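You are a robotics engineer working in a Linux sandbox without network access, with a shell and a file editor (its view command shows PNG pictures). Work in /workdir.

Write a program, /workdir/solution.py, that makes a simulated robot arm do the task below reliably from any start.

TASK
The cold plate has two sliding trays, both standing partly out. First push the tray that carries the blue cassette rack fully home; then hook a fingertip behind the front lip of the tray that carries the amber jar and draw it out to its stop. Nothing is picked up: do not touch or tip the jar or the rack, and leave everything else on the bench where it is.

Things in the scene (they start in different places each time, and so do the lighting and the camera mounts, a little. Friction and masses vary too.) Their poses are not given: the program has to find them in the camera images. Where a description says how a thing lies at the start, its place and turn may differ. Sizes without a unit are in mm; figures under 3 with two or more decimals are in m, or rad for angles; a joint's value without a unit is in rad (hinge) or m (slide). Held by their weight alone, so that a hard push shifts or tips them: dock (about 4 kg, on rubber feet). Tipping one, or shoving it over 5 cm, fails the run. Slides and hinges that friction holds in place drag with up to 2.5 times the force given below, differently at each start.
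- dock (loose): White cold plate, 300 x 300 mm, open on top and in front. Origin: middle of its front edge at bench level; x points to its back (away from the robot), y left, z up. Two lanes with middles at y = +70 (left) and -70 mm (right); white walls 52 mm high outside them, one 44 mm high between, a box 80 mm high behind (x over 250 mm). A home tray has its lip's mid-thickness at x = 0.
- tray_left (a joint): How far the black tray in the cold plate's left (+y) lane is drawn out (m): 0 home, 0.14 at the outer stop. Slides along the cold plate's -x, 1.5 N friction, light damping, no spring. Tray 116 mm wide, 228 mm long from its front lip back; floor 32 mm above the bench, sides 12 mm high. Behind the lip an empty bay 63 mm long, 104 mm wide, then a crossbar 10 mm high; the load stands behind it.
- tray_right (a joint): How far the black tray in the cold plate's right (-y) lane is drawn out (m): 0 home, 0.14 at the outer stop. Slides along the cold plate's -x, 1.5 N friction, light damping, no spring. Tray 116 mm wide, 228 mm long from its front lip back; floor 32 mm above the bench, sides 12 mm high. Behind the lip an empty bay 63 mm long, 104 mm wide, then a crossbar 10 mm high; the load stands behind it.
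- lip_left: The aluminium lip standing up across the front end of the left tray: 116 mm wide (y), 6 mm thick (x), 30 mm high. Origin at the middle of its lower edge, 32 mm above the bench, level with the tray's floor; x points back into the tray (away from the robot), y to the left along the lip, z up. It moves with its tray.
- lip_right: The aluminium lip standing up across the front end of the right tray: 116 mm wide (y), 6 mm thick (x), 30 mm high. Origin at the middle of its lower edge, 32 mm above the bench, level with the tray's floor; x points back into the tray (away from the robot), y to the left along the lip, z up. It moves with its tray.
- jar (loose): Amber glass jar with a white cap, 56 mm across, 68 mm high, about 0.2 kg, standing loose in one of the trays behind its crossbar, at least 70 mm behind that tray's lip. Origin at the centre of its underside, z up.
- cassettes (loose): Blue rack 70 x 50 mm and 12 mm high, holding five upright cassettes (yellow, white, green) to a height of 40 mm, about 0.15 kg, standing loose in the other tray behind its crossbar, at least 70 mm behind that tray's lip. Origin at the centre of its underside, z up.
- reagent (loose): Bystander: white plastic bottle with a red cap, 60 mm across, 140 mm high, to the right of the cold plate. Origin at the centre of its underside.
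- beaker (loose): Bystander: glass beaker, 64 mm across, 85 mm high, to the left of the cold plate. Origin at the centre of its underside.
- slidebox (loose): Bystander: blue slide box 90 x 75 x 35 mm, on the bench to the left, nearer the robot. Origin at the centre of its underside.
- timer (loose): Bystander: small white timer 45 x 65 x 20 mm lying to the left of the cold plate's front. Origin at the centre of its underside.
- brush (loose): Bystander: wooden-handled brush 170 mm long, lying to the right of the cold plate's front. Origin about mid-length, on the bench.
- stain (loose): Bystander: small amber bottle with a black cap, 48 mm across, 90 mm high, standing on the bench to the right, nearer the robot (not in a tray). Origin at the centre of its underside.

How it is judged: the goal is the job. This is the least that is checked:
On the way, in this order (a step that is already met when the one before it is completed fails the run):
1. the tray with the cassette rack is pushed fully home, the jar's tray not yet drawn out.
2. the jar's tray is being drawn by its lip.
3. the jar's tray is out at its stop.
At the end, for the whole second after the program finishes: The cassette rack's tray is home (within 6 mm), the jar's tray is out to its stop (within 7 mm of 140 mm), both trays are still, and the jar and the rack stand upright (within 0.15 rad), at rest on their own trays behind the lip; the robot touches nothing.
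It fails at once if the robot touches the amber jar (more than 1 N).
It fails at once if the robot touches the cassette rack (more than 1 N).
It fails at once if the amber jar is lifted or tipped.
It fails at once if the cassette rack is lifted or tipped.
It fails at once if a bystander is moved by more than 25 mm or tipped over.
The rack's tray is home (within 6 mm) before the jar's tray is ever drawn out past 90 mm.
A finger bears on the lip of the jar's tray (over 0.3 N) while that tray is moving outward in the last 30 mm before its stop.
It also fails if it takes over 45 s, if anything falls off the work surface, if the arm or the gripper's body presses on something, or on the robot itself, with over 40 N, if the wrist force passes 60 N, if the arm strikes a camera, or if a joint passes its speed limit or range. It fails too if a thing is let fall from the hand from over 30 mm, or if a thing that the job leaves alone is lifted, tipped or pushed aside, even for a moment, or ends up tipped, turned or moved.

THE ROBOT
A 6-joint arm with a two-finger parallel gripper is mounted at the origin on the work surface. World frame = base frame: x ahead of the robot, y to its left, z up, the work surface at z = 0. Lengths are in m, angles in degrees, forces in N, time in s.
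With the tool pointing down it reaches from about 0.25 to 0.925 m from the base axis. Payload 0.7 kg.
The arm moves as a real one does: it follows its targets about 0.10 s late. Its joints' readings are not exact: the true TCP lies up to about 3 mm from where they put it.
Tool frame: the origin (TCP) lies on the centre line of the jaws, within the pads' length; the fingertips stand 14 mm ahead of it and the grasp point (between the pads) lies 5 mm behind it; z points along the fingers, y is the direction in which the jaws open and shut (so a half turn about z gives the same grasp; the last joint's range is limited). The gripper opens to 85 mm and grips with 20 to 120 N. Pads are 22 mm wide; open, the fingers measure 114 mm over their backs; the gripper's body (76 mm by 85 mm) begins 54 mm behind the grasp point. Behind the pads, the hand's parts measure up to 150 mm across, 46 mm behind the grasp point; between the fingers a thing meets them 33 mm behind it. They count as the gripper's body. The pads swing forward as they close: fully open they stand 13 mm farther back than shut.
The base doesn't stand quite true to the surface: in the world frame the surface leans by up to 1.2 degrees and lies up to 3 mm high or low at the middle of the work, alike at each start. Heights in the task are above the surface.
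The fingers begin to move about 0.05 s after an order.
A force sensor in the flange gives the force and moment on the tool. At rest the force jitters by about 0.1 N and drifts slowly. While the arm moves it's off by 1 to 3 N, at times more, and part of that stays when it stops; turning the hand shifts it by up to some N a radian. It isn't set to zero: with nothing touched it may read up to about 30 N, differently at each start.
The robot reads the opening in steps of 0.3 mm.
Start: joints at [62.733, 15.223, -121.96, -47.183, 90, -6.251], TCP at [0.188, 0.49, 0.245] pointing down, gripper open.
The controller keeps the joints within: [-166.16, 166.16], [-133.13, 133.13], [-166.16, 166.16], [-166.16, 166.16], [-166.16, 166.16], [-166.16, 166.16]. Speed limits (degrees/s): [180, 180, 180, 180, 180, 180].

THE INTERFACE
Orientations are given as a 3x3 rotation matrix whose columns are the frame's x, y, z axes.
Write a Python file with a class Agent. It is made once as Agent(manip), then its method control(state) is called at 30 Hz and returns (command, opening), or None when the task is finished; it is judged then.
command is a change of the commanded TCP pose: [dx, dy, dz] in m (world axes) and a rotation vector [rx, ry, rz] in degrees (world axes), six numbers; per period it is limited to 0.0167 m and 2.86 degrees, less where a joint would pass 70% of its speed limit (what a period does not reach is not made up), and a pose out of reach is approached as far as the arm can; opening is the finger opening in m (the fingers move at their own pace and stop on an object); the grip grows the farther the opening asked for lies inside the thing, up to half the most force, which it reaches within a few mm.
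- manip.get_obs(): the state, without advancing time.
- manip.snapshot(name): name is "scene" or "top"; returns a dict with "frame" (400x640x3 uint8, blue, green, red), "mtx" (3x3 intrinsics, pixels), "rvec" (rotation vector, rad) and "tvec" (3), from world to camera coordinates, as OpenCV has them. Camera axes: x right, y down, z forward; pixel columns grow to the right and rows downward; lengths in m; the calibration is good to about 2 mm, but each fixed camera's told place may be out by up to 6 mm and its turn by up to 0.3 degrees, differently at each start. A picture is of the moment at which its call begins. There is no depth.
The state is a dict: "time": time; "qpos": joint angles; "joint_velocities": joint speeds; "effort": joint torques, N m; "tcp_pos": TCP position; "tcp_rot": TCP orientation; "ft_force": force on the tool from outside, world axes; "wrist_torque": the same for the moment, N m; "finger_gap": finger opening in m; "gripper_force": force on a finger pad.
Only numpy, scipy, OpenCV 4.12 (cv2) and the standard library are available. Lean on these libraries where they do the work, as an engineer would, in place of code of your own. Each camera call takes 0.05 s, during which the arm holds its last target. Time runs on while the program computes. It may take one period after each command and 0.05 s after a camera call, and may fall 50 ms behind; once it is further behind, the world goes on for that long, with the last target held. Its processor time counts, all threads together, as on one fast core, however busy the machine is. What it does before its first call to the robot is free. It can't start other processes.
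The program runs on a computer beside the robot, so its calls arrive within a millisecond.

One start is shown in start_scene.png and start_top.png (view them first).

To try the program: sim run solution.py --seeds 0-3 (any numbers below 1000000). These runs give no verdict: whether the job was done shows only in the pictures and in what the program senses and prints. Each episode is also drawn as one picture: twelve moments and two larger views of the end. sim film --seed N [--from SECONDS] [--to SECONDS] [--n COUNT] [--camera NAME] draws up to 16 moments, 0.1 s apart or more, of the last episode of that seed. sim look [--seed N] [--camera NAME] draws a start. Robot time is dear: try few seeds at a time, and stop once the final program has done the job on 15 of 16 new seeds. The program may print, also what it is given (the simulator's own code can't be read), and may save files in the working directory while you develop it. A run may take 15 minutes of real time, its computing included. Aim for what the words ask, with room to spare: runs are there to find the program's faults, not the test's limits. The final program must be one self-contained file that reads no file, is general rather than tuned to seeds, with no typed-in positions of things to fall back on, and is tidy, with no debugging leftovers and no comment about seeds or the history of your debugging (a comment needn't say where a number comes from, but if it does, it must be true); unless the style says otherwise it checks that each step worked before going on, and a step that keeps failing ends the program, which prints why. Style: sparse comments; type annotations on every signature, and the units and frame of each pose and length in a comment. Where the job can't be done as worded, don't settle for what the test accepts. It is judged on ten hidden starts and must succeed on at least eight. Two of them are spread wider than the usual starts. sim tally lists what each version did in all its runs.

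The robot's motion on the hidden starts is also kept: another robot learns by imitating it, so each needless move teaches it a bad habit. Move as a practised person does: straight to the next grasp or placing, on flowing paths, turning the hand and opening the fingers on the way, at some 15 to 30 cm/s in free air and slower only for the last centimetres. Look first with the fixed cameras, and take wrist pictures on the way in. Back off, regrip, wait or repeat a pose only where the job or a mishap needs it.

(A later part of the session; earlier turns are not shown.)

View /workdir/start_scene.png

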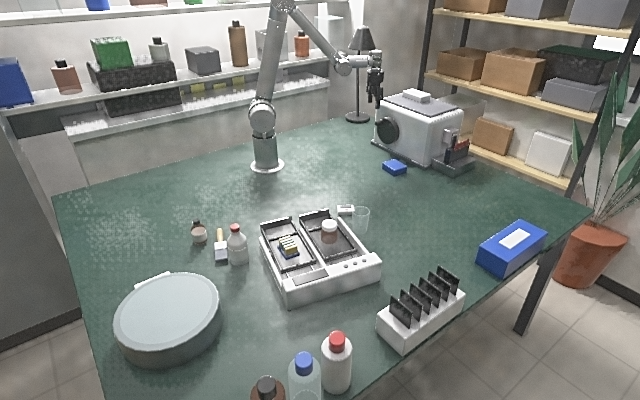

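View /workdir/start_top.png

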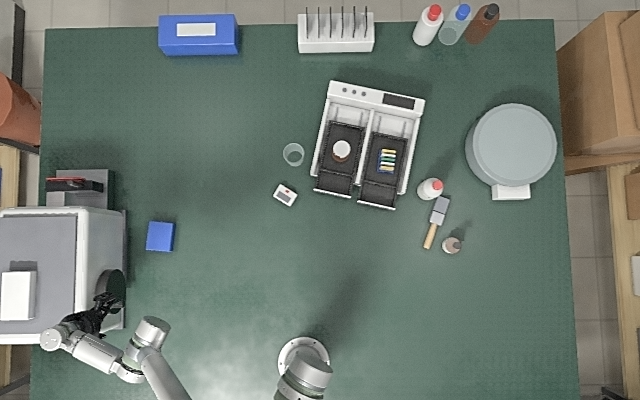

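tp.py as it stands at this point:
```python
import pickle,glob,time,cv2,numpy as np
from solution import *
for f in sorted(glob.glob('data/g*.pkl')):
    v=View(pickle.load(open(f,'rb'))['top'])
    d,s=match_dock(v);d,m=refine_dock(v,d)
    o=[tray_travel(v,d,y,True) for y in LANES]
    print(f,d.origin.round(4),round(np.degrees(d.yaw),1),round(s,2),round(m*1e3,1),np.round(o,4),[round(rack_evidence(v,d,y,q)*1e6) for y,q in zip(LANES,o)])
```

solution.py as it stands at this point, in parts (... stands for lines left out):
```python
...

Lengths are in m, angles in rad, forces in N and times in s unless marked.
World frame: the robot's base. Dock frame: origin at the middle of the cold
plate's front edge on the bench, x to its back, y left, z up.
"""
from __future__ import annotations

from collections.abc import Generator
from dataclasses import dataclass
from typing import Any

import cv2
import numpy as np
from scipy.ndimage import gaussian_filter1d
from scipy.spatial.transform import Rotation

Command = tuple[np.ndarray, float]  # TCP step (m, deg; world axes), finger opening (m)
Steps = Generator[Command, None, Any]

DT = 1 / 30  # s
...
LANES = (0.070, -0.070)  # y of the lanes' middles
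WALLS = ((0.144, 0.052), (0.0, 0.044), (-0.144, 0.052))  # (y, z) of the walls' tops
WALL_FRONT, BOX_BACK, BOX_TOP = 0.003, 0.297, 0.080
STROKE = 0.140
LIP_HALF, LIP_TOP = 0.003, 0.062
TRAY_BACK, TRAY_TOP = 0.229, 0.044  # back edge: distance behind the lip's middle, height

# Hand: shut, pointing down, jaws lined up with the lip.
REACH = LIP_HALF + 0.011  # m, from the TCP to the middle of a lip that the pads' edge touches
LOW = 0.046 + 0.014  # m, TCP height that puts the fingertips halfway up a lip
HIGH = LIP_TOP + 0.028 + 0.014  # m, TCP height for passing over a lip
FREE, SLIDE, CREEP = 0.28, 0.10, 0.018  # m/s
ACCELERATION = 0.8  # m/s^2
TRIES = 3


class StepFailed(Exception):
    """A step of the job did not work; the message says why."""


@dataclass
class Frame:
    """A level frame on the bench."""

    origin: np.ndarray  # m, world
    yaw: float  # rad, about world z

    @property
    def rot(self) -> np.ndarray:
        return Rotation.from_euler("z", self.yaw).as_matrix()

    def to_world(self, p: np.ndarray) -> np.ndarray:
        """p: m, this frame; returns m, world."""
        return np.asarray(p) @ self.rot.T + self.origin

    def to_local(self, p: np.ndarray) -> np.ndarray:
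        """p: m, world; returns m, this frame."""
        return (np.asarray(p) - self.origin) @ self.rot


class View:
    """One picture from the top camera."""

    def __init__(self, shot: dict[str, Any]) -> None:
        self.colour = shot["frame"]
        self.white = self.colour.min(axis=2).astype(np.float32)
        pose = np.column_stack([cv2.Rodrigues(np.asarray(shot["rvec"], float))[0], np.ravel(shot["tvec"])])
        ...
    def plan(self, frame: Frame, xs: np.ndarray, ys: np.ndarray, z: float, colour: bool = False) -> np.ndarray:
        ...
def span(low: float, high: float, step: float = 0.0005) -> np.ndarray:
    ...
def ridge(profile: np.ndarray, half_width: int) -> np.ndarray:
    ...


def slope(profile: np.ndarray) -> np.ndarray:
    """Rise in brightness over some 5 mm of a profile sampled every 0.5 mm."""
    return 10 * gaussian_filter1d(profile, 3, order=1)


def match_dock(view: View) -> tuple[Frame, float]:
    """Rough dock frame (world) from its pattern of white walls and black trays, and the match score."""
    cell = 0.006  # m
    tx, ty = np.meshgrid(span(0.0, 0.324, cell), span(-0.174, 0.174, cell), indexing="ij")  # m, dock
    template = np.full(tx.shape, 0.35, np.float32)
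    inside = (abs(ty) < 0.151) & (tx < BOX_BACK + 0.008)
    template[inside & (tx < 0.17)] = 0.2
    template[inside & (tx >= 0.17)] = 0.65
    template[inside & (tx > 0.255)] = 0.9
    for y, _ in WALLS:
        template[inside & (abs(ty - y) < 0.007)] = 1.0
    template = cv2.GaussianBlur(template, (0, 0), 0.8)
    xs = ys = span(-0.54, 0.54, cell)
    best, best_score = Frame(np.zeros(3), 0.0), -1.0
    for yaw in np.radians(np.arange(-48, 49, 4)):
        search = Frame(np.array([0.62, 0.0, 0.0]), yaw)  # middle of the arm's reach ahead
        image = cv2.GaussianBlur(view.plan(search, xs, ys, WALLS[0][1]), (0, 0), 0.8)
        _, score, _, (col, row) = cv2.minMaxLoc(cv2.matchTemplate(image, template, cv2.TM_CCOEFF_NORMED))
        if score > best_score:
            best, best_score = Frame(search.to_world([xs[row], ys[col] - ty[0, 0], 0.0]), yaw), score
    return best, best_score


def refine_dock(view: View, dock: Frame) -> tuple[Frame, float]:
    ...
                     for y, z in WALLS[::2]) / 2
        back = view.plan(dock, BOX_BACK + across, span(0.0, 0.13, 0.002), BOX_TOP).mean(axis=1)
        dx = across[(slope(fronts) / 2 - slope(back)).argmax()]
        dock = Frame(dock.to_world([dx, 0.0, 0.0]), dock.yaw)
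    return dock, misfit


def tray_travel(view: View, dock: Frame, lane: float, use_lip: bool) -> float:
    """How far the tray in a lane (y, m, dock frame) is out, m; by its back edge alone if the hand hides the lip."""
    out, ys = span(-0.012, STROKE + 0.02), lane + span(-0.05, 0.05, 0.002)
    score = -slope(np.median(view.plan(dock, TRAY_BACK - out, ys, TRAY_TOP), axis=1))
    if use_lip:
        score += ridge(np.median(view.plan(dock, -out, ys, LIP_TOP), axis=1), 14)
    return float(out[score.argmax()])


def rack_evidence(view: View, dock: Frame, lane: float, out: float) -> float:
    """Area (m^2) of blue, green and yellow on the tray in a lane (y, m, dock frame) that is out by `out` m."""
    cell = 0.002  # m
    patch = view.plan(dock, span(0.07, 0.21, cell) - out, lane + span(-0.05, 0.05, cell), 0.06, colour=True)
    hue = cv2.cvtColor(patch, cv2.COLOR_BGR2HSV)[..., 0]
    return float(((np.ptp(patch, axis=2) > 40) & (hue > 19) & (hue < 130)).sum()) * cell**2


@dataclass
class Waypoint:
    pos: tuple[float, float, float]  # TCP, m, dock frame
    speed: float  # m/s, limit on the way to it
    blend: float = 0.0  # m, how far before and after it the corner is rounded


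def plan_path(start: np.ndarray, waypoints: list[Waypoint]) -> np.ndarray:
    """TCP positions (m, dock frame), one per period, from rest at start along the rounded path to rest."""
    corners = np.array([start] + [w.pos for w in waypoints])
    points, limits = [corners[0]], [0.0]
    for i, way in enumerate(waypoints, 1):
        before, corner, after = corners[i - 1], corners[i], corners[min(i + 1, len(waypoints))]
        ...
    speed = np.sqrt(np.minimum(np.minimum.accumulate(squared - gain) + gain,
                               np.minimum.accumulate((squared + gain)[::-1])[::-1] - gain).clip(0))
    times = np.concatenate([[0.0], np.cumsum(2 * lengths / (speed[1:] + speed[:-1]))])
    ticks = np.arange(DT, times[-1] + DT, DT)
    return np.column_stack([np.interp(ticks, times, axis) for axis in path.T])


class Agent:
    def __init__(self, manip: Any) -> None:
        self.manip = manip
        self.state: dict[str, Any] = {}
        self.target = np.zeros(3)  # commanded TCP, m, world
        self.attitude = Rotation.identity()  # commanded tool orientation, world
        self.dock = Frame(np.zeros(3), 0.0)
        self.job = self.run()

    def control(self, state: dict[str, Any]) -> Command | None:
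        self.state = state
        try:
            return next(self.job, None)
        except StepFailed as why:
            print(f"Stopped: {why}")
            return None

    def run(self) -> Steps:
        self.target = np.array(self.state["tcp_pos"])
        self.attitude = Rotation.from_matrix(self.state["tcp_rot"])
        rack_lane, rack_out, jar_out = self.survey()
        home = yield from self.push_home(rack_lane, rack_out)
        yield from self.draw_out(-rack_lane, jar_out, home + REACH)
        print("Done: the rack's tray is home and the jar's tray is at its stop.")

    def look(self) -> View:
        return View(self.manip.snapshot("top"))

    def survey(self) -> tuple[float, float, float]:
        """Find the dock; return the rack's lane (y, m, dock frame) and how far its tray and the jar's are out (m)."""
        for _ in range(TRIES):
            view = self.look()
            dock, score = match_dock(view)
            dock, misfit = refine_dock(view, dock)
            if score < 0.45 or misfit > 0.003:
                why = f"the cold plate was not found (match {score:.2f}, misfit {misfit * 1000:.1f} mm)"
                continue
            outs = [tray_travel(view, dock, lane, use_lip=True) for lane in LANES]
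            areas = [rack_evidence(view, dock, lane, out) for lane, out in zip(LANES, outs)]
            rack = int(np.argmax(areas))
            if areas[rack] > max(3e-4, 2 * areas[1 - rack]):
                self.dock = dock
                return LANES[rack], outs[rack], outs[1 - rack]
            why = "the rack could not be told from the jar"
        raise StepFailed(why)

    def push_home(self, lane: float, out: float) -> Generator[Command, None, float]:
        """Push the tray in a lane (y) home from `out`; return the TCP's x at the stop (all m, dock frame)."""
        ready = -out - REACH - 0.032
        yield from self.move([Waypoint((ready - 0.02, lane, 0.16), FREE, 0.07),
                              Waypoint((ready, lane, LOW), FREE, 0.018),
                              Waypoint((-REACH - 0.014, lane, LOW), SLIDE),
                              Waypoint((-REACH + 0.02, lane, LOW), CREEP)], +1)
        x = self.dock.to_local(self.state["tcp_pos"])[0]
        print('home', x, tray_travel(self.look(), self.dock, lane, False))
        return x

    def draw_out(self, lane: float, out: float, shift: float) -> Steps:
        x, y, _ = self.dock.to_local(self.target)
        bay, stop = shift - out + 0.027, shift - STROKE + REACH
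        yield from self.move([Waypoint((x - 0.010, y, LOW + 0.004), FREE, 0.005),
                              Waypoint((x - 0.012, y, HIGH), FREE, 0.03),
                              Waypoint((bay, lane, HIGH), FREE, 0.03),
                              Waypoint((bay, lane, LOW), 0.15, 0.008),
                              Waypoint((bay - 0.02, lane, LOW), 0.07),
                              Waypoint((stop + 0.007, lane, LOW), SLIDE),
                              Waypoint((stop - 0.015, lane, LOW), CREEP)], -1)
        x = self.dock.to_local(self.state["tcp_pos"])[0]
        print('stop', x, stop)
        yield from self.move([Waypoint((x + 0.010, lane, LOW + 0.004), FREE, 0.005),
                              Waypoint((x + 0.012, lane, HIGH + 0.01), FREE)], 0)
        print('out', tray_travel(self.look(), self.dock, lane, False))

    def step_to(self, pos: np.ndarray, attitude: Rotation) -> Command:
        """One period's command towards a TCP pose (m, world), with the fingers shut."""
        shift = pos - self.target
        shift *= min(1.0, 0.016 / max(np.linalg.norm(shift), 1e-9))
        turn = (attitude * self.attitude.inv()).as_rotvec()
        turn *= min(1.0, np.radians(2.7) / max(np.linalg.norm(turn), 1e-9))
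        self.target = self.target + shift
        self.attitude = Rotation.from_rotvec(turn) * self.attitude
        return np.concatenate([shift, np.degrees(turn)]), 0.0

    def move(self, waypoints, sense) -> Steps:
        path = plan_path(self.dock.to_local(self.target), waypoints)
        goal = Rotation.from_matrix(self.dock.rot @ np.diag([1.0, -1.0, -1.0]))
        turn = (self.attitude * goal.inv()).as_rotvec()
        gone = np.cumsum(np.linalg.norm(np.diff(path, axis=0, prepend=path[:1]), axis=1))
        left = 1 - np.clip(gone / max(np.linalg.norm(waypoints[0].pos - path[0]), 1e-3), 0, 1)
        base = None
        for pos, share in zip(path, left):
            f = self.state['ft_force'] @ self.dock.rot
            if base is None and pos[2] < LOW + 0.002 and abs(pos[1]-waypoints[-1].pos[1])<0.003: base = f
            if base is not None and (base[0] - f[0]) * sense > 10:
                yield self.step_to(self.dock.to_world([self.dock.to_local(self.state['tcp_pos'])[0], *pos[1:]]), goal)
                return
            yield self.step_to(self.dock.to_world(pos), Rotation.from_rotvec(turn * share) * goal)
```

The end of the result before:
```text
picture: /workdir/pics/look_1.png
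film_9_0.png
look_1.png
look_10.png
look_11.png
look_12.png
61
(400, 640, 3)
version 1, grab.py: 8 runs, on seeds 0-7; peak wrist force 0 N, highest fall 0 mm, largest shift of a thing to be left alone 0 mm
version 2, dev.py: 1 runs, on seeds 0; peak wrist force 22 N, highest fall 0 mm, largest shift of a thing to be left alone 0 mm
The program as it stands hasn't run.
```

```bash
cd /workdir; python3 - <<'E'
s=open('solution.py').read()
a=s.index("def tray_travel(");b=s.index("@dataclass\nclass Waypoint");c=s.index("class Agent:")
s=s[:a]+'''def back_edge(view: View, dock: Frame, lane: float, xs: np.ndarray) -> np.ndarray:
    """Evidence for a tray's back edge at each of xs, in the lane at y = lane (m, dock frame)."""
    patch = view.plan(dock, xs, lane + span(-0.05, 0.05, 0.002), TRAY_TOP)
    return slope(np.percentile(patch, 25, axis=1))  # the jar's white cap may hide part of the edge


def find_tray(view: View, dock: Frame, lane: float) -> Tray:
    """The tray in the lane at y = lane (m, dock frame), from its lip and its back edge."""
    xs = span(-STROKE - 0.02, 0.012)
    lip = ridge(np.median(view.plan(dock, xs, lane + span(-0.05, 0.05, 0.002), LIP_TOP), axis=1), 14)
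    joint = xs[(lip + maximum_filter1d(back_edge(view, dock, lane, xs + TRAY_BACK), 25)).argmax()]
    lengths = TRAY_BACK + span(-0.008, 0.008)
    return Tray(lane, -joint, lengths[back_edge(view, dock, lane, joint + lengths).argmax()])


def tray_travel(view: View, dock: Frame, tray: Tray) -> float:
    """How far a tray is out (m), from its back edge, which the hand does not hide."""
    xs = span(-STROKE - 0.012, 0.012)
    return float(-xs[back_edge(view, dock, tray.lane, xs + tray.length).argmax()])


def rack_evidence(view: View, dock: Frame, tray: Tray) -> float:
    """Area (m^2) of blue, green and yellow behind a tray's crossbar."""
    cell = 0.002  # m
    patch = view.plan(dock, span(0.07, 0.21, cell) - tray.out, tray.lane + span(-0.05, 0.05, cell), 0.06, colour=True)
    hue = cv2.cvtColor(patch, cv2.COLOR_BGR2HSV)[..., 0]
    return float(((np.ptp(patch, axis=2) > 30) & (hue > 19) & (hue < 130)).sum()) * cell**2


'''+s[b:c]+'''class Agent:
    def __init__(self, manip: Any) -> None:
        self.manip = manip
        self.state: dict[str, Any] = {}
        self.target = np.zeros(3)  # commanded TCP, m, world
        self.attitude = Rotation.identity()  # commanded tool orientation, world
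        self.dock = Frame(np.zeros(3), 0.0)  # as the camera sees it
        self.shift = 0.0  # m, along dock x: where the hand finds things, less where the camera sees them
        self.free_forces: deque[np.ndarray] = deque(maxlen=6)  # N, world, latest readings in free air
        self.job = self.run()

    def control(self, state: dict[str, Any]) -> Command | None:
        self.state = state
        try:
            return next(self.job, None)
        except StepFailed as why:
            print(f"Stopped: {why}.")
            return None

    def run(self) -> Steps:
        self.target = np.array(self.state["tcp_pos"])
        self.attitude = Rotation.from_matrix(self.state["tcp_rot"])
        self.free_forces.append(np.array(self.state["ft_force"]))
        rack, jar = self.survey()
        self.shift = yield from self.slide(rack, PUSH, doubt=0.018)
        yield from self.slide(jar, PULL, doubt=0.006)
        yield from self.move(self.lift_off(PULL))
        view = self.look()
        home, out = tray_travel(view, self.dock, rack), tray_travel(view, self.dock, jar)
        if abs(home - rack.out) > 0.005 or abs(out - jar.out) > 0.005:
            raise StepFailed("a tray has left its stop")
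        print(f"Done: the rack's tray is seen {home * 1000:.0f} mm out, the jar's {out * 1000:.0f} mm.")

    def look(self) -> View:
        return View(self.manip.snapshot("top"))

    def survey(self) -> tuple[Tray, Tray]:
        """Find the cold plate; return the rack's tray and the jar's."""
        for _ in range(TRIES):
            view = self.look()
            dock, score = match_dock(view)
            dock, misfit = refine_dock(view, dock)
            if score < 0.4 or misfit > 0.003:
                why = f"the cold plate was not found (match {score:.2f}, misfit {misfit * 1000:.1f} mm)"
                continue
            trays = [find_tray(view, dock, lane) for lane in LANES]
            areas = [rack_evidence(view, dock, tray) for tray in trays]
            rack = int(np.argmax(areas))
            if areas[rack] > max(1.5e-4, 2 * areas[1 - rack]):
                self.dock = dock
                return trays[rack], trays[1 - rack]
            why = "the rack could not be told from the jar"
        raise StepFailed(why)

    def slide(self, tray: Tray, sense: int, doubt: float) -> Steps:
        """Slide a tray by its lip until its stop is both felt and seen.

        The hand slows `doubt` m before the expected stop. Returns how far beyond
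        the camera's estimate the stop was felt (m, along dock x).
        """
        goal = 0.0 if sense == PUSH else STROKE
        seen_stop = -goal - sense * REACH  # TCP x, m, dock frame
        stop = seen_stop + self.shift
        route, felt_before = self.route_to_lip(tray, sense), np.inf
        for _ in range(TRIES):
            start = route[-1].pos[0] if route else self.dock.to_local(self.target)[0]
            legs = [(stop - sense * doubt, SLIDE), (stop - sense * doubt * 0.6, 2 * CREEP),
                    (stop + sense * OVERRUN, CREEP)]
            stroke = [Waypoint((x, tray.lane, LOW), speed) for x, speed in legs if (x - start) * sense > 0.001]
            felt = yield from self.move(route + stroke, sense)
            tray.out = tray_travel(self.look(), self.dock, tray)
            miss = abs(tray.out - goal)
            if felt is not None:
                if miss < 0.006 or (miss < 0.015 and abs(felt - felt_before) < 0.001):
                    return felt - seen_stop
                felt_before = felt
            lip = self.dock.to_local(self.state["tcp_pos"])[0] + sense * REACH - self.shift
            route = [] if abs(lip + tray.out) < OVERRUN else self.lift_off(sense) + self.route_to_lip(tray, sense)
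        raise StepFailed(f"the {'rack' if sense == PUSH else 'jar'}'s tray is {miss * 1000:.0f} mm from its stop")

    def lift_off(self, sense: int) -> list[Waypoint]:
        """Ease off a lip that was pressed in the given sense, and rise above it."""
        x, y, _ = self.dock.to_local(self.target)
        return [Waypoint((x - sense * 0.009, y, LOW + 0.004), FREE, 0.005),
                Waypoint((x - sense * 0.011, y, HIGH), FREE, 0.03)]

    def route_to_lip(self, tray: Tray, sense: int) -> list[Waypoint]:
        """From above, down to the front of a tray's lip (to push) or into the bay behind it (to pull)."""
        lip = self.shift - tray.out  # x, m, dock frame
        if sense == PUSH:
            return [Waypoint((lip - 0.068, tray.lane, OVER_BENCH), FREE, 0.07),
                    Waypoint((lip - 0.048, tray.lane, LOW), FREE, 0.018)]
        return [Waypoint((lip + 0.028, tray.lane, HIGH), FREE, 0.03),
                Waypoint((lip + 0.028, tray.lane, LOW), 0.15, 0.008),
                Waypoint((lip + 0.010, tray.lane, LOW), 0.07)]

    def move(self, waypoints: list[Waypoint], sense: int = 0) -> Steps:
        """Follow the waypoints, lining the hand up with the dock on the way to the first.

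        With a sense along dock x, the level stretch at the end is cut short at a stop.
        Returns the TCP's x there (m, dock frame), or None if none was felt.
        """
        start = self.dock.to_local(self.target)
        path = plan_path(start, waypoints)
        steps = np.linalg.norm(np.diff(path, axis=0, prepend=[start]), axis=1)
        aligned = Rotation.from_matrix(self.dock.rot @ np.diag([1.0, -1.0, -1.0]))
        turn = (self.attitude * aligned.inv()).as_rotvec()
        lead_in = np.linalg.norm(waypoints[0].pos - start) if waypoints else 0.0
        left = np.clip(1 - np.cumsum(steps) / max(lead_in, 1e-3), 0, 1)
        level_from = max(np.flatnonzero(path[:, 2] > LOW + 0.001), default=-1) + 1
        for i, pos in enumerate(path):
            force = (self.state["ft_force"] - np.mean(self.free_forces, axis=0)) @ self.dock.rot  # N, dock
            here = self.dock.to_local(self.state["tcp_pos"])
            if i >= level_from and -sense * force[0] > (STOP_FORCE if steps[i] < 3 * CREEP * DT else JAM_FORCE):
                yield self.step_to(self.dock.to_world([here[0] - sense * 0.001, *pos[1:]]), aligned)
                return float(here[0])
            if np.linalg.norm(force) > CRASH_FORCE:
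                yield self.step_to(self.dock.to_world(path[max(i - 6, 0)]), self.attitude)
                raise StepFailed("the hand ran into something")
            if i < level_from and here[2] > LOW + 0.005:
                self.free_forces.append(np.array(self.state["ft_force"]))
            share = left[i] ** 2 * (3 - 2 * left[i])
            yield self.step_to(self.dock.to_world(pos), Rotation.from_rotvec(turn * share) * aligned)
        return None

    def step_to(self, pos: np.ndarray, attitude: Rotation) -> Command:
        """One period's command towards a TCP pose (m, world), with the fingers shut."""
        step = pos - self.target
        step *= min(1.0, 0.016 / max(np.linalg.norm(step), 1e-9))
        turn = (attitude * self.attitude.inv()).as_rotvec()
        turn *= min(1.0, np.radians(2.7) / max(np.linalg.norm(turn), 1e-9))
        self.target = self.target + step
        self.attitude = Rotation.from_rotvec(turn) * self.attitude
        return np.concatenate([step, np.degrees(turn)]), 0.0
'''
s=s.replace("        rack, jar = self.survey()\n        self.shift = yield from self.slide(rack, PUSH, doubt=0.018)\n        yield from self.slide(jar, PULL, doubt=0.006)",
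"        rack, jar = self.survey()\n        self.shift = yield from self.slide(rack, PUSH, self.route_to_lip(rack, PUSH), doubt=0.018)\n        yield from self.slide(jar, PULL, self.lift_off(PUSH) + self.route_to_lip(jar, PULL), doubt=0.005)")
s=s.replace("tray: Tray, sense: int, doubt: float)","tray: Tray, sense: int, route: list[Waypoint], doubt: float)")
s=s.replace("route, felt_before = self.route_to_lip(tray, sense), np.inf","felt_before = np.inf")
s=s.replace('"""Slide a tray by its lip until its stop is both felt and seen.','"""Follow the route to a tray\'s lip and slide the tray until its stop is both felt and seen.')
s=s.replace("import gaussian_filter1d","import gaussian_filter1d, maximum_filter1d").replace("from collections.abc","from collections import deque\nfrom collections.abc")
s=s.replace("FREE, SLIDE, CREEP = 0.28, 0.10, 0.018  # m/s","""OVER_BENCH = 0.16  # m, TCP height for passing over the things beside the dock
OVERRUN = 0.022  # m, how far past its expected place a stop is sought
PUSH, PULL = 1, -1  # sense along dock x
FREE, SLIDE, CREEP = 0.28, 0.10, 0.012  # m/s
STOP_FORCE, JAM_FORCE, CRASH_FORCE = 7.5, 14.0, 35.0  # N: when creeping, when sliding, in any direction""")
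s=s.replace('''class View:''','''@dataclass
class Tray:
    lane: float  # y of its middle, m, dock frame
    out: float  # m, how far it is drawn out
    length: float  # m, from the middle of its lip to its back edge as the camera sees it


class View:''')
open('solution.py','w').write(s)
E
cat > tl.py <<'E'
import pickle,glob,time,cv2,numpy as np
from solution import *
G=[pickle.load(open(f,'rb'))['top'] for f in sorted(glob.glob('data/g*.pkl'))]
nom=dict(mtx=G[0]['mtx'],rvec=np.mean([g['rvec'] for g in G],0),tvec=np.mean([g['tvec'] for g in G],0))
S=G+[dict(nom,frame=cv2.imread(f'pics/look_{i}.png')) for i in range(1,61)]
T=[]
for i,g in enumerate(S):
    v=View(g);d,s=match_dock(v);d,m=refine_dock(v,d)
    o=[find_tray(v,d,y) for y in LANES]
    print(i,d.origin[:2].round(3),round(np.degrees(d.yaw),1),round(s,2),round(m*1e3,1),[(round(t.out*1e3),round(t.length*1e3),round((tray_travel(v,d,t)-t.out)*1e3),round(rack_evidence(v,d,t)*1e6)) for t in o])
    im=v.plan(d,span(-.12,.33,.0025)[::-1],span(-.2,.2,.0025)[::-1],.062,True)
    for t in o:
        r=int(round((.33+t.out)/.0025));c=int((.2-t.lane)/.0025);cv2.line(im,(c-8,r),(c+8,r),(0,0,255))
    T.append(im)
T+=[T[0]*0]*(72-len(T))
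cv2.imwrite('z.png',np.vstack([np.hstack(T[i:i+12]) for i in range(0,72,12)]))
E
python3 tl.py
```

View /workdir/z.png

```text
0 [ 0.523 -0.05 ] -6.5 0.74 0.3 [(49, 230, 0, 1512), (37, 230, 0, 0)]
1 [ 0.572 -0.087] 3.2 0.74 0.4 [(32, 229, 0, 1832), (45, 230, 0, 0)]
2 [ 0.586 -0.003] 8.2 0.71 0.3 [(65, 230, 0, 1764), (32, 230, 0, 0)]
3 [0.513 0.151] -2.8 0.72 0.4 [(54, 230, 0, 1764), (33, 229, 0, 0)]
4 [ 0.625 -0.028] -17.0 0.73 0.4 [(49, 228, 0, 0), (41, 229, 0, 1744)]
5 [0.592 0.141] -10.9 0.68 0.6 [(39, 224, 0, 1576), (63, 224, 0, 0)]
6 [0.591 0.104] 15.9 0.76 0.2 [(30, 230, 0, 0), (37, 230, 0, 1360)]
7 [0.588 0.163] -8.8 0.72 0.2 [(29, 230, 0, 0), (42, 230, 0, 1840)]
8 [0.532 0.156] -16.6 0.75 0.5 [(66, 231, -14, 1296), (51, 230, 0, 0)]
9 [0.58  0.147] -16.1 0.75 2.3 [(64, 234, 0, 0), (39, 234, 0, 2108)]
10 [ 0.512 -0.02 ] -6.5 0.7 1.6 [(49, 226, 0, 1204), (41, 226, 0, 0)]
11 [0.551 0.047] 15.5 0.71 1.3 [(67, 234, 0, 0), (36, 233, 0, 1420)]
12 [0.617 0.095] -14.8 0.74 2.0 [(48, 233, 0, 0), (64, 232, 0, 1896)]
13 [0.55  0.083] -0.2 0.61 1.3 [(44, 226, 0, 1004), (37, 226, 0, 0)]
14 [ 0.551 -0.15 ] -14.0 0.73 0.8 [(53, 228, 0, 0), (56, 228, 0, 1768)]
15 [ 0.627 -0.004] 9.9 0.69 0.7 [(44, 228, 0, 0), (28, 228, 0, 1612)]
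16 [ 0.51  -0.022] 9.5 0.69 4.0 [(-11, 230, 1, 956), (98, 224, 1, 0)]
17 [0.549 0.061] -7.3 0.73 1.4 [(55, 234, 0, 1888), (39, 234, -3, 0)]
18 [ 0.567 -0.029] 16.9 0.74 0.5 [(53, 230, 0, 1492), (34, 230, 0, 0)]
19 [ 0.531 -0.046] 7.7 0.71 0.8 [(56, 230, 0, 0), (30, 230, 0, 1208)]
20 [0.587 0.125] -19.6 0.68 1.0 [(32, 226, 0, 0), (49, 226, 0, 1256)]
21 [ 0.604 -0.072] -10.5 0.73 1.1 [(51, 228, 0, 1796), (39, 228, 0, 0)]
22 [ 0.606 -0.18 ] 7.5 0.73 2.4 [(62, 235, 0, 1960), (64, 234, -1, 0)]
23 [ 0.635 -0.019] 14.2 0.67 2.5 [(34, 228, 0, 0), (38, 228, 0, 1776)]
24 [0.546 0.113] 20.1 0.73 2.3 [(57, 235, 0, 1536), (61, 235, -1, 0)]
25 [ 0.599 -0.098] 10.8 0.71 0.6 [(30, 230, 0, 1812), (47, 230, 0, 0)]
26 [0.584 0.142] 3.4 0.73 0.6 [(30, 232, 0, 2152), (53, 232, 0, 0)]
27 [ 0.507 -0.116] -14.0 0.73 2.0 [(66, 234, 0, 1804), (37, 235, 0, 0)]
28 [ 0.545 -0.104] 7.2 0.73 0.7 [(50, 231, 0, 0), (49, 223, 0, 1164)]
29 [0.561 0.016] 4.4 0.69 0.2 [(50, 224, 1, 1348), (58, 227, 0, 0)]
30 [ 0.591 -0.111] -12.1 0.69 1.4 [(57, 227, 0, 0), (29, 228, 0, 1324)]
31 [ 0.513 -0.235] -12.2 0.71 1.4 [(31, 226, 0, 0), (57, 226, 0, 1960)]
32 [ 0.56  -0.133] -2.8 0.72 1.4 [(47, 232, 0, 1440), (41, 234, 0, 0)]
33 [0.521 0.01 ] -14.3 0.71 0.7 [(57, 232, 0, 1172), (32, 231, 0, 0)]
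34 [0.594 0.008] 11.2 0.68 0.4 [(53, 224, 0, 1268), (57, 224, 0, 0)]
35 [ 0.501 -0.032] -18.2 0.71 0.1 [(65, 224, 1, 976), (46, 224, 1, 0)]
36 [0.526 0.043] -3.0 0.72 0.2 [(32, 225, 0, 0), (53, 231, 0, 1104)]
37 [ 0.61  -0.041] 19.5 0.73 0.3 [(40, 230, 0, 1720), (30, 223, 0, 0)]
38 [ 0.496 -0.084] -12.8 0.72 1.8 [(33, 226, 0, 0), (45, 225, 1, 1204)]
39 [0.56 0.03] -14.3 0.7 0.4 [(31, 230, 0, 0), (67, 230, 0, 1304)]
40 [ 0.535 -0.134] 19.3 0.73 0.3 [(57, 228, 0, 0), (30, 228, 0, 2064)]
41 [ 0.532 -0.092] 3.8 0.74 1.5 [(45, 226, 0, 0), (30, 226, 1, 1252)]
42 [ 0.514 -0.073] 17.5 0.71 0.3 [(56, 230, 0, 0), (58, 230, 0, 820)]
43 [ 0.516 -0.006] 20.4 0.73 0.5 [(35, 228, 0, 1580), (33, 228, 0, 0)]
44 [0.57  0.153] -4.8 0.75 2.4 [(67, 234, 0, 0), (64, 234, 0, 992)]
45 [ 0.535 -0.011] 9.7 0.7 3.2 [(108, 224, 0, 0), (37, 234, 0, 264)]
46 [ 0.568 -0.034] -6.5 0.73 0.7 [(36, 228, 0, 0), (48, 228, 0, 1168)]
47 [0.53  0.018] 16.6 0.77 0.8 [(48, 228, 0, 0), (48, 224, 0, 1300)]
48 [ 0.553 -0.001] 13.5 0.67 2.1 [(36, 229, 0, 0), (72, 232, 0, 1268)]
49 [0.548 0.098] -12.6 0.75 1.2 [(52, 234, 0, 1824), (54, 232, 0, 0)]
50 [0.565 0.147] 7.7 0.72 2.4 [(57, 235, 0, 0), (55, 235, 0, 1444)]
51 [0.504 0.161] 7.7 0.73 2.4 [(64, 234, 0, 1284), (72, 234, 0, 0)]
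52 [0.524 0.199] 5.7 0.76 2.1 [(64, 232, 0, 0), (71, 233, 0, 1432)]
53 [ 0.601 -0.053] -10.7 0.75 1.2 [(64, 224, 0, 0), (55, 231, 0, 1812)]
54 [ 0.581 -0.075] -6.1 0.67 0.2 [(64, 229, 0, 0), (34, 228, 0, 1604)]
55 [0.515 0.049] 3.1 0.73 1.1 [(57, 228, 0, 1612), (37, 228, 0, 0)]
56 [ 0.537 -0.027] 8.8 0.71 0.6 [(41, 228, 0, 1652), (64, 228, 0, 0)]
57 [ 0.506 -0.039] 8.9 0.74 0.4 [(45, 228, 0, 1264), (35, 228, 0, 0)]
58 [0.547 0.222] -7.3 0.79 2.2 [(61, 228, -6, 1748), (64, 234, 0, 0)]
59 [0.557 0.199] -13.3 0.67 0.3 [(41, 230, 0, 0), (28, 228, 0, 780)]
60 [ 0.51 -0.16] 3.1 0.72 0.3 [(49, 224, 0, 1216), (58, 224, 1, 0)]
61 [ 0.573 -0.094] 13.8 0.71 1.2 [(40, 230, 0, 0), (64, 222, 1, 1292)]
62 [ 0.584 -0.008] -12.4 0.71 0.5 [(63, 229, 0, 0), (30, 228, 0, 1872)]
63 [0.578 0.002] 5.7 0.7 1.7 [(42, 232, 0, 1672), (61, 228, 0, 0)]
64 [0.504 0.135] 3.8 0.7 0.9 [(41, 226, 0, 1472), (54, 226, 0, 0)]
65 [0.499 0.209] -12.1 0.72 1.3 [(41, 234, -1, 0), (64, 234, 0, 1308)]
66 [0.59  0.042] -8.0 0.75 0.5 [(56, 230, 0, 1212), (65, 230, 0, 0)]
67 [ 0.584 -0.04 ] -7.6 0.69 1.2 [(63, 226, 0, 0), (39, 224, 1, 1372)]
```

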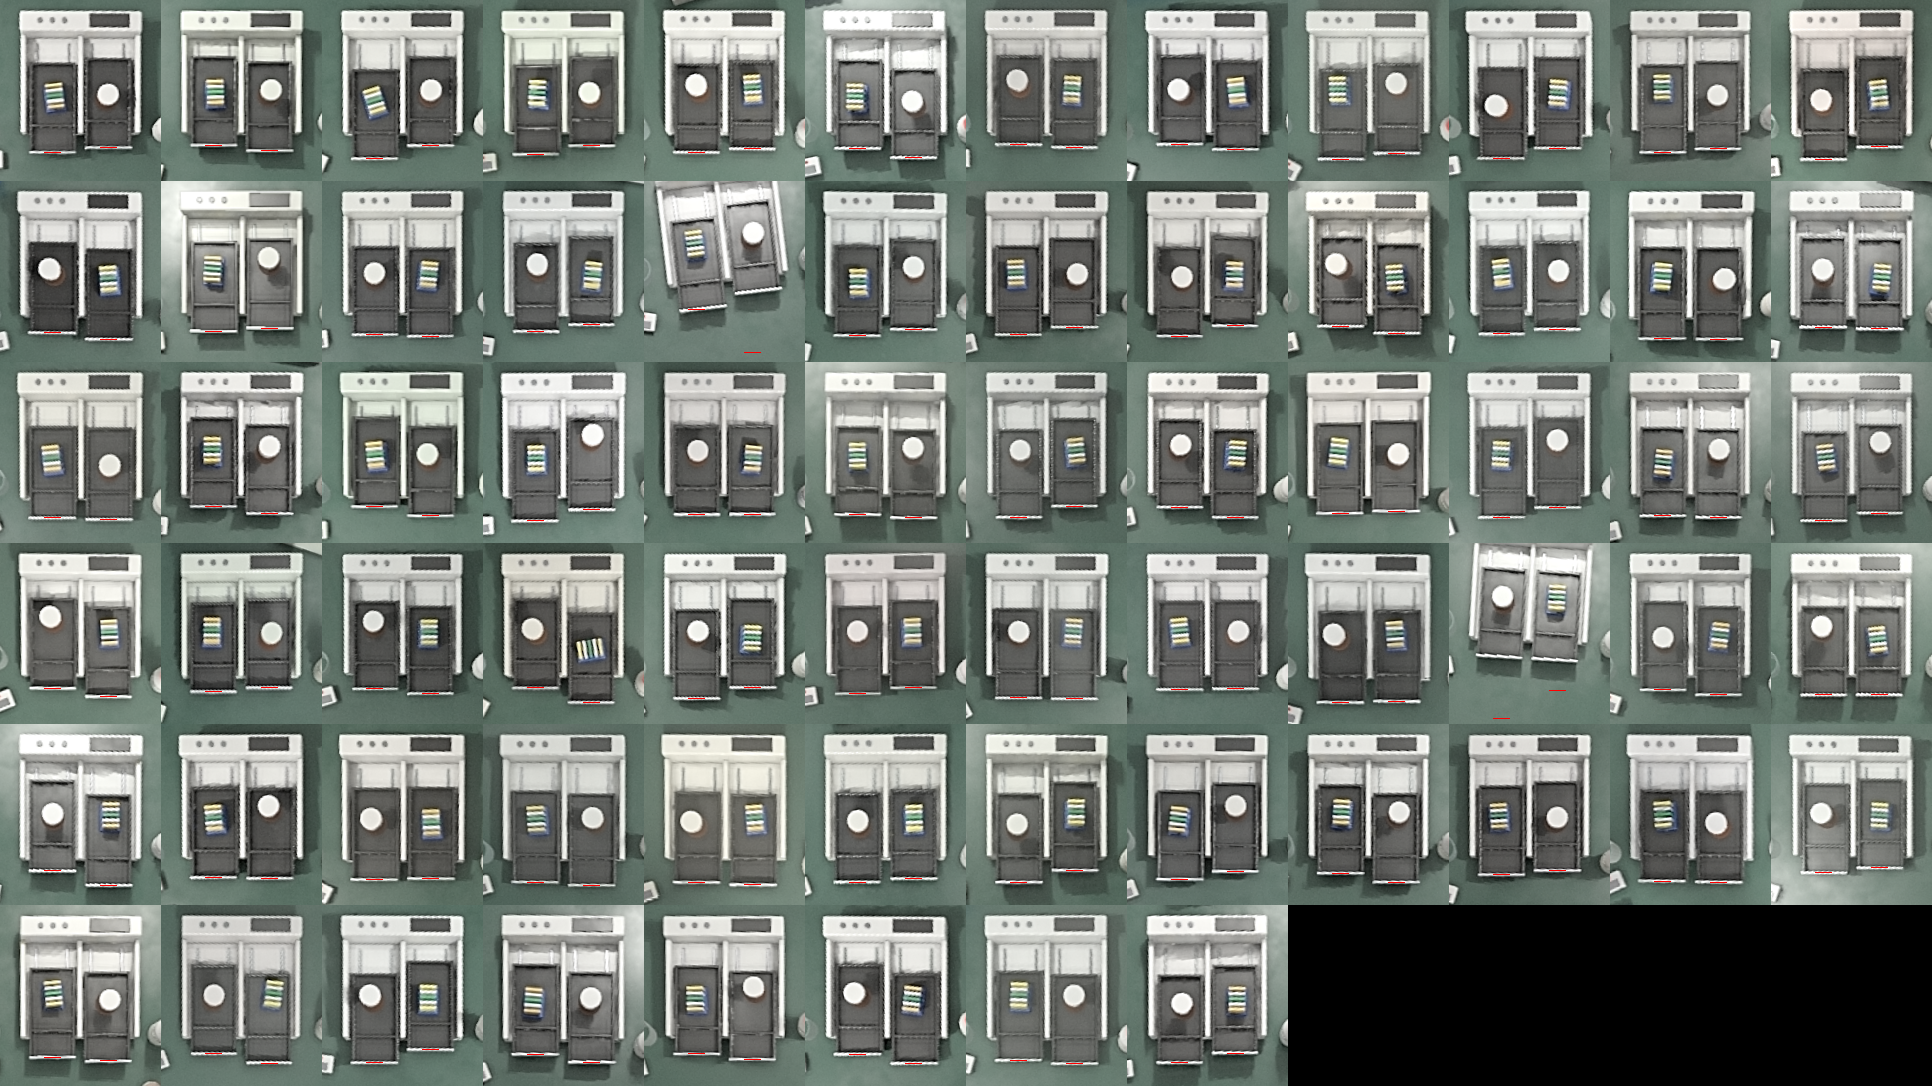

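```bash
cd /workdir; cat > t3.py <<'E'
exec(open('tl.py').read().split('T=[]')[0])
T=[]
for i in (16,45,8,58):
    v=View(S[i]);d,s=match_dock(v);print(d,s)
    T.append(v.plan(d,span(-.15,.42,.001)[::-1],span(-.23,.23,.001)[::-1],.052,True))
cv2.imwrite('z.png',np.hstack(T))
E
python3 t3.py
```

View /workdir/z.png

```text
Frame(origin=array([ 0.52525896, -0.03965015,  0.        ]), yaw=np.float64(0.2792526803190927)) 0.6869343519210815
Frame(origin=array([ 0.54192405, -0.00491389,  0.        ]), yaw=np.float64(0.13962634015954636)) 0.7009424567222595
Frame(origin=array([0.53361133, 0.15584928, 0.        ]), yaw=np.float64(-0.2792526803190927)) 0.7478670477867126
Frame(origin=array([0.54821901, 0.22215195, 0.        ]), yaw=np.float64(-0.13962634015954636)) 0.7919599413871765
```

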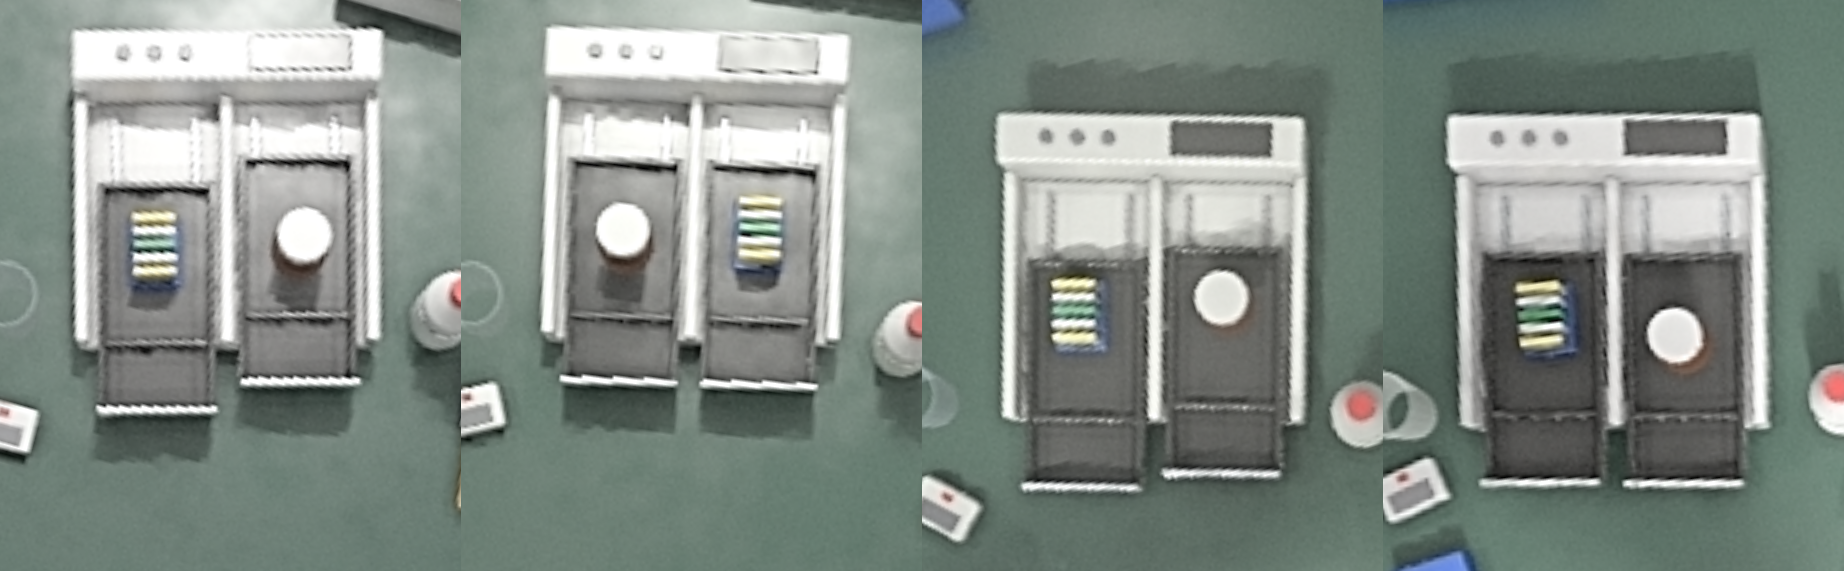

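```bash
cd /workdir; python3 - <<'E'
s=open('solution.py').read()
s=s.replace('''def match_dock(''','''def detail(image: np.ndarray) -> np.ndarray:
    """The image without its noise and without slow changes such as glare."""
    return cv2.GaussianBlur(image, (0, 0), 0.8) - cv2.GaussianBlur(image, (0, 0), 4.0)


def match_dock(''')
s=s.replace("span(0.0, 0.324, cell), span(-0.174, 0.174, cell)","span(-0.048, 0.336, cell), span(-0.18, 0.18, cell)")
s=s.replace("inside = (abs(ty) < 0.151) & (tx < BOX_BACK + 0.008)","inside = (abs(ty) < 0.151) & (tx > 0) & (tx < BOX_BACK + 0.008)")
s=s.replace('''    template[inside & (tx < 0.17)] = 0.2
    template[inside & (tx >= 0.17)] = 0.65
''','''    template[inside] = np.interp(tx[inside], [0.15, 0.21], [0.25, 0.7])  # black trays, then white lanes
''')
s=s.replace("template = cv2.GaussianBlur(template, (0, 0), 0.8)","template = detail(template)")
s=s.replace("cv2.GaussianBlur(view.plan(search, xs, ys, WALLS[0][1]), (0, 0), 0.8)","detail(view.plan(search, xs, ys, WALLS[0][1]))")
s=s.replace("[xs[row], ys[col] - ty[0, 0], 0.0]","[xs[row] - tx[0, 0], ys[col] - ty[0, 0], 0.0]")
s=s.replace("    return slope(np.percentile(patch, 25, axis=1))  # the jar's white cap may hide part of the edge",
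"""    profile = np.percentile(patch, 25, axis=1)  # the jar's white cap may hide part of the edge
    return 100 * slope(np.log(profile + 20))  # as a ratio, it outweighs the edge of a shadow""")
open('solution.py','w').write(s)
E
python3 tl.py | awk '{print}' | cut -c1-110; cat > t4.py <<'E'
exec(open('tl.py').read().split('T=[]')[0])
rng=np.random.default_rng(0);bad=0;sc=[];t0=time.process_time();E=[]
for i,g in enumerate(S):
    v=View(g);d,s=match_dock(v);d,m=refine_dock(v,d);o=[find_tray(v,d,y) for y in LANES];r=np.argmax([rack_evidence(v,d,t) for t in o])
    for k in range(4):
        p=v.projection@np.append(d.to_world([rng.uniform(-.1,.4),rng.uniform(-.2,.2),0]),1);p=p[:2]/p[2]
        Y,X=np.mgrid[:400,:640];gl=rng.uniform(40,110)*np.exp(-((X-p[0])**2+(Y-p[1])**2)/2/rng.uniform(30,70)**2)
        f=np.clip(g['frame']*rng.uniform(.55,1.1)+gl[...,None]+rng.normal(0,2,(400,640,3)),0,255).astype(np.uint8)
        w=View(dict(g,frame=f));e,s=match_dock(w);e,m=refine_dock(w,e);q=[find_tray(w,e,y) for y in LANES];ar=[rack_evidence(w,e,t) for t in q]
        err=max(np.abs(e.origin-d.origin).max(),*[abs(a.out-b.out) for a,b in zip(o,q)],*[abs(tray_travel(w,e,t)-t.out) for t in q]);sc.append(s);E.append(err)
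        if err>.004 or np.argmax(ar)!=r or max(ar)<2e-4 or min(ar)>max(ar)/2: print(i,k,round(err,4),round(s,2),ar)
print(min(sc),np.percentile(E,[50,95,100]),(time.process_time()-t0)/len(S)/5)
E
python3 t4.py
```

```text
0 [ 0.523 -0.05 ] -6.5 0.72 0.3 [(49, 230, 0, 1512), (37, 225, 0, 0)]
1 [ 0.572 -0.087] 3.2 0.71 0.4 [(32, 224, 0, 1832), (45, 224, 0, 0)]
2 [ 0.586 -0.003] 8.2 0.7 0.3 [(65, 230, 0, 1756), (32, 230, 0, 0)]
3 [0.513 0.151] -2.8 0.7 0.4 [(54, 230, 9, 1764), (33, 229, 0, 0)]
4 [ 0.625 -0.028] -17.0 0.68 0.4 [(50, 223, 1, 0), (41, 229, 33, 1744)]
5 [0.592 0.141] -10.8 0.59 0.6 [(40, 224, 0, 1596), (63, 223, 0, 0)]
6 [0.591 0.104] 15.9 0.73 0.2 [(30, 230, 0, 0), (37, 230, 0, 1360)]
7 [0.588 0.163] -8.8 0.74 0.2 [(29, 230, 0, 0), (42, 230, 0, 1840)]
8 [0.532 0.156] -16.6 0.72 0.5 [(67, 223, 1, 1248), (51, 230, 0, 0)]
9 [0.58  0.147] -16.1 0.7 2.3 [(64, 233, 0, 0), (39, 234, 0, 2108)]
10 [ 0.512 -0.02 ] -6.5 0.64 1.6 [(49, 225, 4, 1204), (41, 225, 4, 0)]
11 [0.551 0.047] 15.5 0.68 1.3 [(67, 226, 0, 0), (36, 232, 0, 1420)]
12 [0.617 0.095] -14.8 0.65 2.0 [(48, 232, 0, 0), (64, 232, 0, 1904)]
13 [0.55  0.083] -0.2 0.55 1.3 [(44, 225, 0, 1012), (37, 226, 0, 0)]
14 [ 0.551 -0.15 ] -14.1 0.66 0.8 [(53, 227, 0, 0), (57, 227, 0, 1780)]
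15 [ 0.627 -0.004] 9.9 0.64 0.7 [(44, 228, 8, 0), (28, 228, 0, 1612)]
16 [ 0.601 -0.016] 16.3 0.57 2.1 [(70, 226, 0, 984), (43, 226, 0, 0)]
17 [0.549 0.061] -7.3 0.7 1.4 [(55, 234, 58, 1888), (39, 226, 0, 0)]
18 [ 0.567 -0.029] 16.9 0.74 0.5 [(53, 224, 0, 1492), (34, 224, 0, 0)]
19 [ 0.531 -0.046] 7.7 0.72 0.8 [(56, 229, 6, 0), (30, 223, 0, 1208)]
20 [0.587 0.126] -19.6 0.66 1.0 [(32, 224, 0, 0), (49, 224, 0, 1260)]
21 [ 0.604 -0.072] -10.5 0.67 1.1 [(51, 228, 0, 1796), (39, 228, 8, 0)]
22 [ 0.606 -0.18 ] 7.5 0.65 2.4 [(62, 230, 0, 1960), (64, 230, 0, 0)]
23 [ 0.635 -0.019] 14.2 0.62 2.5 [(34, 228, 0, 0), (38, 228, 0, 1788)]
24 [0.546 0.113] 20.1 0.68 2.3 [(58, 235, 0, 1492), (62, 235, -1, 0)]
25 [ 0.599 -0.098] 10.8 0.68 0.6 [(30, 224, 0, 1808), (47, 224, 0, 0)]
26 [0.584 0.142] 3.4 0.73 0.7 [(30, 232, 0, 2148), (53, 231, 0, 0)]
27 [ 0.506 -0.116] -13.9 0.65 2.0 [(66, 228, 30, 1824), (37, 228, 0, 0)]
28 [ 0.545 -0.104] 7.2 0.7 0.7 [(50, 230, 10, 0), (49, 223, 0, 1164)]
29 [0.561 0.016] 4.4 0.61 0.2 [(50, 224, 1, 1348), (58, 224, 1, 0)]
30 [ 0.591 -0.111] -12.1 0.7 1.4 [(57, 226, 0, 0), (29, 227, 0, 1324)]
31 [ 0.513 -0.235] -12.2 0.67 1.4 [(32, 223, 1, 0), (58, 223, 1, 1956)]
32 [ 0.56  -0.133] -2.8 0.66 1.4 [(47, 227, 0, 1440), (41, 228, 0, 0)]
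33 [0.521 0.01 ] -14.3 0.67 0.7 [(57, 232, 0, 1172), (32, 230, 0, 0)]
34 [0.594 0.008] 11.2 0.58 0.4 [(53, 223, 0, 1272), (57, 223, 0, 0)]
35 [ 0.501 -0.032] -18.2 0.63 0.1 [(66, 223, 0, 976), (47, 224, 1, 0)]
36 [0.526 0.043] -3.1 0.68 0.2 [(32, 225, 0, 0), (53, 224, 77, 1108)]
37 [ 0.61  -0.041] 19.5 0.72 0.3 [(40, 223, 26, 1720), (31, 224, 1, 0)]
38 [ 0.496 -0.084] -12.8 0.67 1.8 [(33, 225, 0, 0), (45, 224, 0, 1204)]
39 [0.56 0.03] -14.3 0.67 0.3 [(31, 230, 0, 0), (67, 230, 0, 1312)]
40 [ 0.535 -0.134] 19.3 0.7 0.3 [(57, 224, 0, 0), (30, 224, 0, 2064)]
41 [ 0.532 -0.092] 3.8 0.69 1.5 [(45, 226, 0, 0), (30, 225, 0, 1252)]
42 [ 0.514 -0.073] 17.5 0.7 0.3 [(56, 229, 0, 0), (58, 229, 0, 820)]
43 [ 0.516 -0.006] 20.4 0.74 0.5 [(35, 228, 0, 1580), (33, 228, 0, 0)]
44 [0.57  0.153] -4.8 0.68 2.4 [(67, 234, 0, 0), (64, 234, 0, 988)]
45 [0.621 0.008] 6.4 0.53 0.4 [(45, 223, 0, 0), (45, 223, 1, 1016)]
46 [ 0.568 -0.034] -6.5 0.7 0.7 [(36, 228, 0, 0), (48, 228, 0, 1168)]
47 [0.53  0.018] 16.6 0.68 0.8 [(48, 224, 1, 0), (48, 224, 1, 1300)]
48 [ 0.553 -0.001] 13.5 0.62 2.1 [(36, 228, 0, 0), (72, 228, 0, 1268)]
49 [0.548 0.098] -12.5 0.74 1.2 [(52, 234, 0, 1800), (54, 232, 0, 0)]
50 [0.565 0.147] 7.7 0.67 2.4 [(57, 235, 0, 0), (55, 234, 0, 1444)]
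51 [0.504 0.161] 7.7 0.71 2.4 [(64, 234, 0, 1276), (72, 234, 0, 0)]
52 [0.524 0.199] 5.7 0.67 2.1 [(65, 233, 0, 0), (70, 232, 0, 1456)]
53 [ 0.601 -0.053] -10.8 0.69 1.2 [(64, 223, 0, 0), (55, 230, 35, 1800)]
54 [ 0.581 -0.075] -6.1 0.64 0.2 [(64, 224, 1, 0), (34, 228, 0, 1604)]
55 [0.515 0.049] 3.1 0.72 1.1 [(57, 223, 0, 1612), (37, 223, 0, 0)]
56 [ 0.537 -0.027] 8.8 0.67 0.6 [(42, 223, 0, 1648), (64, 223, 1, 0)]
57 [ 0.506 -0.039] 8.9 0.7 0.4 [(45, 223, 0, 1264), (35, 224, 0, 0)]
58 [0.547 0.222] -7.3 0.72 2.2 [(61, 228, 0, 1748), (64, 227, 0, 0)]
59 [0.557 0.199] -13.3 0.7 0.3 [(41, 229, 0, 0), (28, 228, 0, 780)]
60 [ 0.51 -0.16] 3.1 0.62 0.3 [(49, 224, 1, 1228), (59, 224, 1, 0)]
61 [ 0.573 -0.094] 13.8 0.66 1.2 [(40, 230, 8, 0), (64, 222, 1, 1292)]
62 [ 0.584 -0.008] -12.4 0.72 0.5 [(63, 228, 0, 0), (30, 224, 0, 1872)]
63 [0.578 0.002] 5.7 0.61 1.7 [(42, 226, 0, 1652), (61, 226, 0, 0)]
64 [0.504 0.135] 3.8 0.69 0.9 [(41, 223, 1, 1500), (55, 224, 2, 0)]
65 [0.499 0.209] -12.1 0.72 1.3 [(42, 224, 0, 0), (64, 234, 33, 1308)]
66 [0.59  0.042] -8.0 0.73 0.5 [(56, 230, 0, 1212), (65, 230, 0, 0)]
67 [ 0.584 -0.04 ] -7.6 0.61 1.2 [(64, 223, 2, 0), (39, 223, 1, 1356)]
3 0 0.0002 0.7 [0.000176, 0.0]
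8 1 0.0005 0.72 [4e-06, 0.0]
8 3 0.0085 0.71 [0.001104, 0.0]
10 0 0.004 0.63 [0.000792, 0.0]
10 1 0.004 0.64 [0.001088, 0.0]
12 3 0.0001 0.65 [0.0, 0.000136]
13 0 0.0 0.55 [0.000108, 0.0]
13 1 0.0 0.55 [0.000136, 0.0]
15 0 0.0075 0.61 [0.0, 0.001212]
15 1 0.0075 0.62 [0.0, 0.001312]
15 2 0.0075 0.61 [0.0, 0.001]
15 3 0.0075 0.62 [0.0, 0.001336]
16 1 0.0005 0.57 [0.000104, 0.0]
16 2 0.0001 0.56 [9.999999999999999e-05, 0.0]
19 0 0.0002 0.72 [0.0, 0.000176]
21 3 0.008 0.66 [0.001488, 0.0]
22 1 0.005 0.64 [0.0007599999999999999, 0.0]
27 0 0.0295 0.64 [0.001656, 0.0]
27 1 0.029 0.65 [0.001272, 0.0]
27 2 0.0295 0.65 [0.000892, 0.0]
28 0 0.0005 0.7 [0.0, 0.000108]
28 3 0.0005 0.7 [0.0, 0.000168]
29 2 0.0015 0.6 [0.000192, 0.0]
31 0 0.005 0.66 [0.0, 0.000676]
31 2 0.0045 0.66 [0.0, 0.0015279999999999998]
31 3 0.0045 0.65 [0.0, 0.001812]
34 1 0.0005 0.58 [0.000144, 0.0]
34 2 0.0005 0.58 [0.000176, 0.0]
35 1 0.0005 0.63 [0.00011999999999999999, 0.0]
36 0 0.0 0.68 [0.0, 5.9999999999999995e-05]
36 1 0.0765 0.68 [0.0, 0.0008719999999999999]
36 2 0.0765 0.66 [0.0, 0.0007639999999999999]
36 3 0.0 0.68 [0.0, 0.00014]
37 0 0.0075 0.72 [0.000856, 0.0]
37 1 0.0075 0.7 [0.001068, 0.0]
37 3 0.0075 0.72 [0.001024, 0.0]
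39 2 0.0 0.67 [0.0, 0.00011999999999999999]
40 0 0.0 0.69 [0.0, 0.00017199999999999998]
40 1 0.0045 0.7 [0.0, 0.0005639999999999999]
40 2 0.0 0.69 [0.0, 0.00017199999999999998]
42 0 0.0 0.7 [0.0, 0.00017999999999999998]
42 1 0.0 0.7 [0.0, 0.000136]
42 3 0.0 0.7 [0.0, 0.00017999999999999998]
44 2 0.0002 0.68 [0.0, 0.00014]
45 1 0.0005 0.54 [0.0, 1.9999999999999998e-05]
45 2 0.0005 0.53 [0.0, 8e-06]
45 3 0.098 0.39 [0.0, 0.0]
48 0 0.0065 0.61 [0.0, 0.000988]
48 1 0.0001 0.62 [0.0, 0.000176]
48 3 0.006 0.61 [0.0, 0.000416]
51 0 0.0005 0.71 [0.000192, 0.0]
51 3 0.0 0.71 [0.000168, 0.0]
53 2 0.0345 0.69 [0.0, 0.0009839999999999998]
53 3 0.0345 0.68 [0.0, 0.000448]
57 0 0.0005 0.7 [0.000144, 0.0]
58 1 0.0 0.72 [0.000196, 0.0]
59 2 0.005 0.67 [0.0, 0.000548]
59 3 0.0005 0.67 [0.0, 0.000108]
60 0 0.0005 0.62 [9.6e-05, 0.0]
60 3 0.0005 0.62 [6.4e-05, 0.0]
61 0 0.008 0.64 [0.0, 0.0008399999999999999]
61 1 0.008 0.66 [0.0, 0.00052]
61 3 0.008 0.66 [0.0, 0.00043999999999999996]
64 2 0.004 0.67 [0.000716, 0.0]
65 0 0.0005 0.71 [0.0, 7.999999999999999e-05]
65 1 0.0005 0.71 [0.0, 1.9999999999999998e-05]
65 2 0.0095 0.69 [0.0, 0.000508]
65 3 0.0005 0.71 [0.0, 3.9999999999999996e-05]
67 2 0.002 0.6 [0.0, 0.00014]
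0.39350295066833496 [0.0005   0.007725 0.098   ] 0.08231267737058824
```

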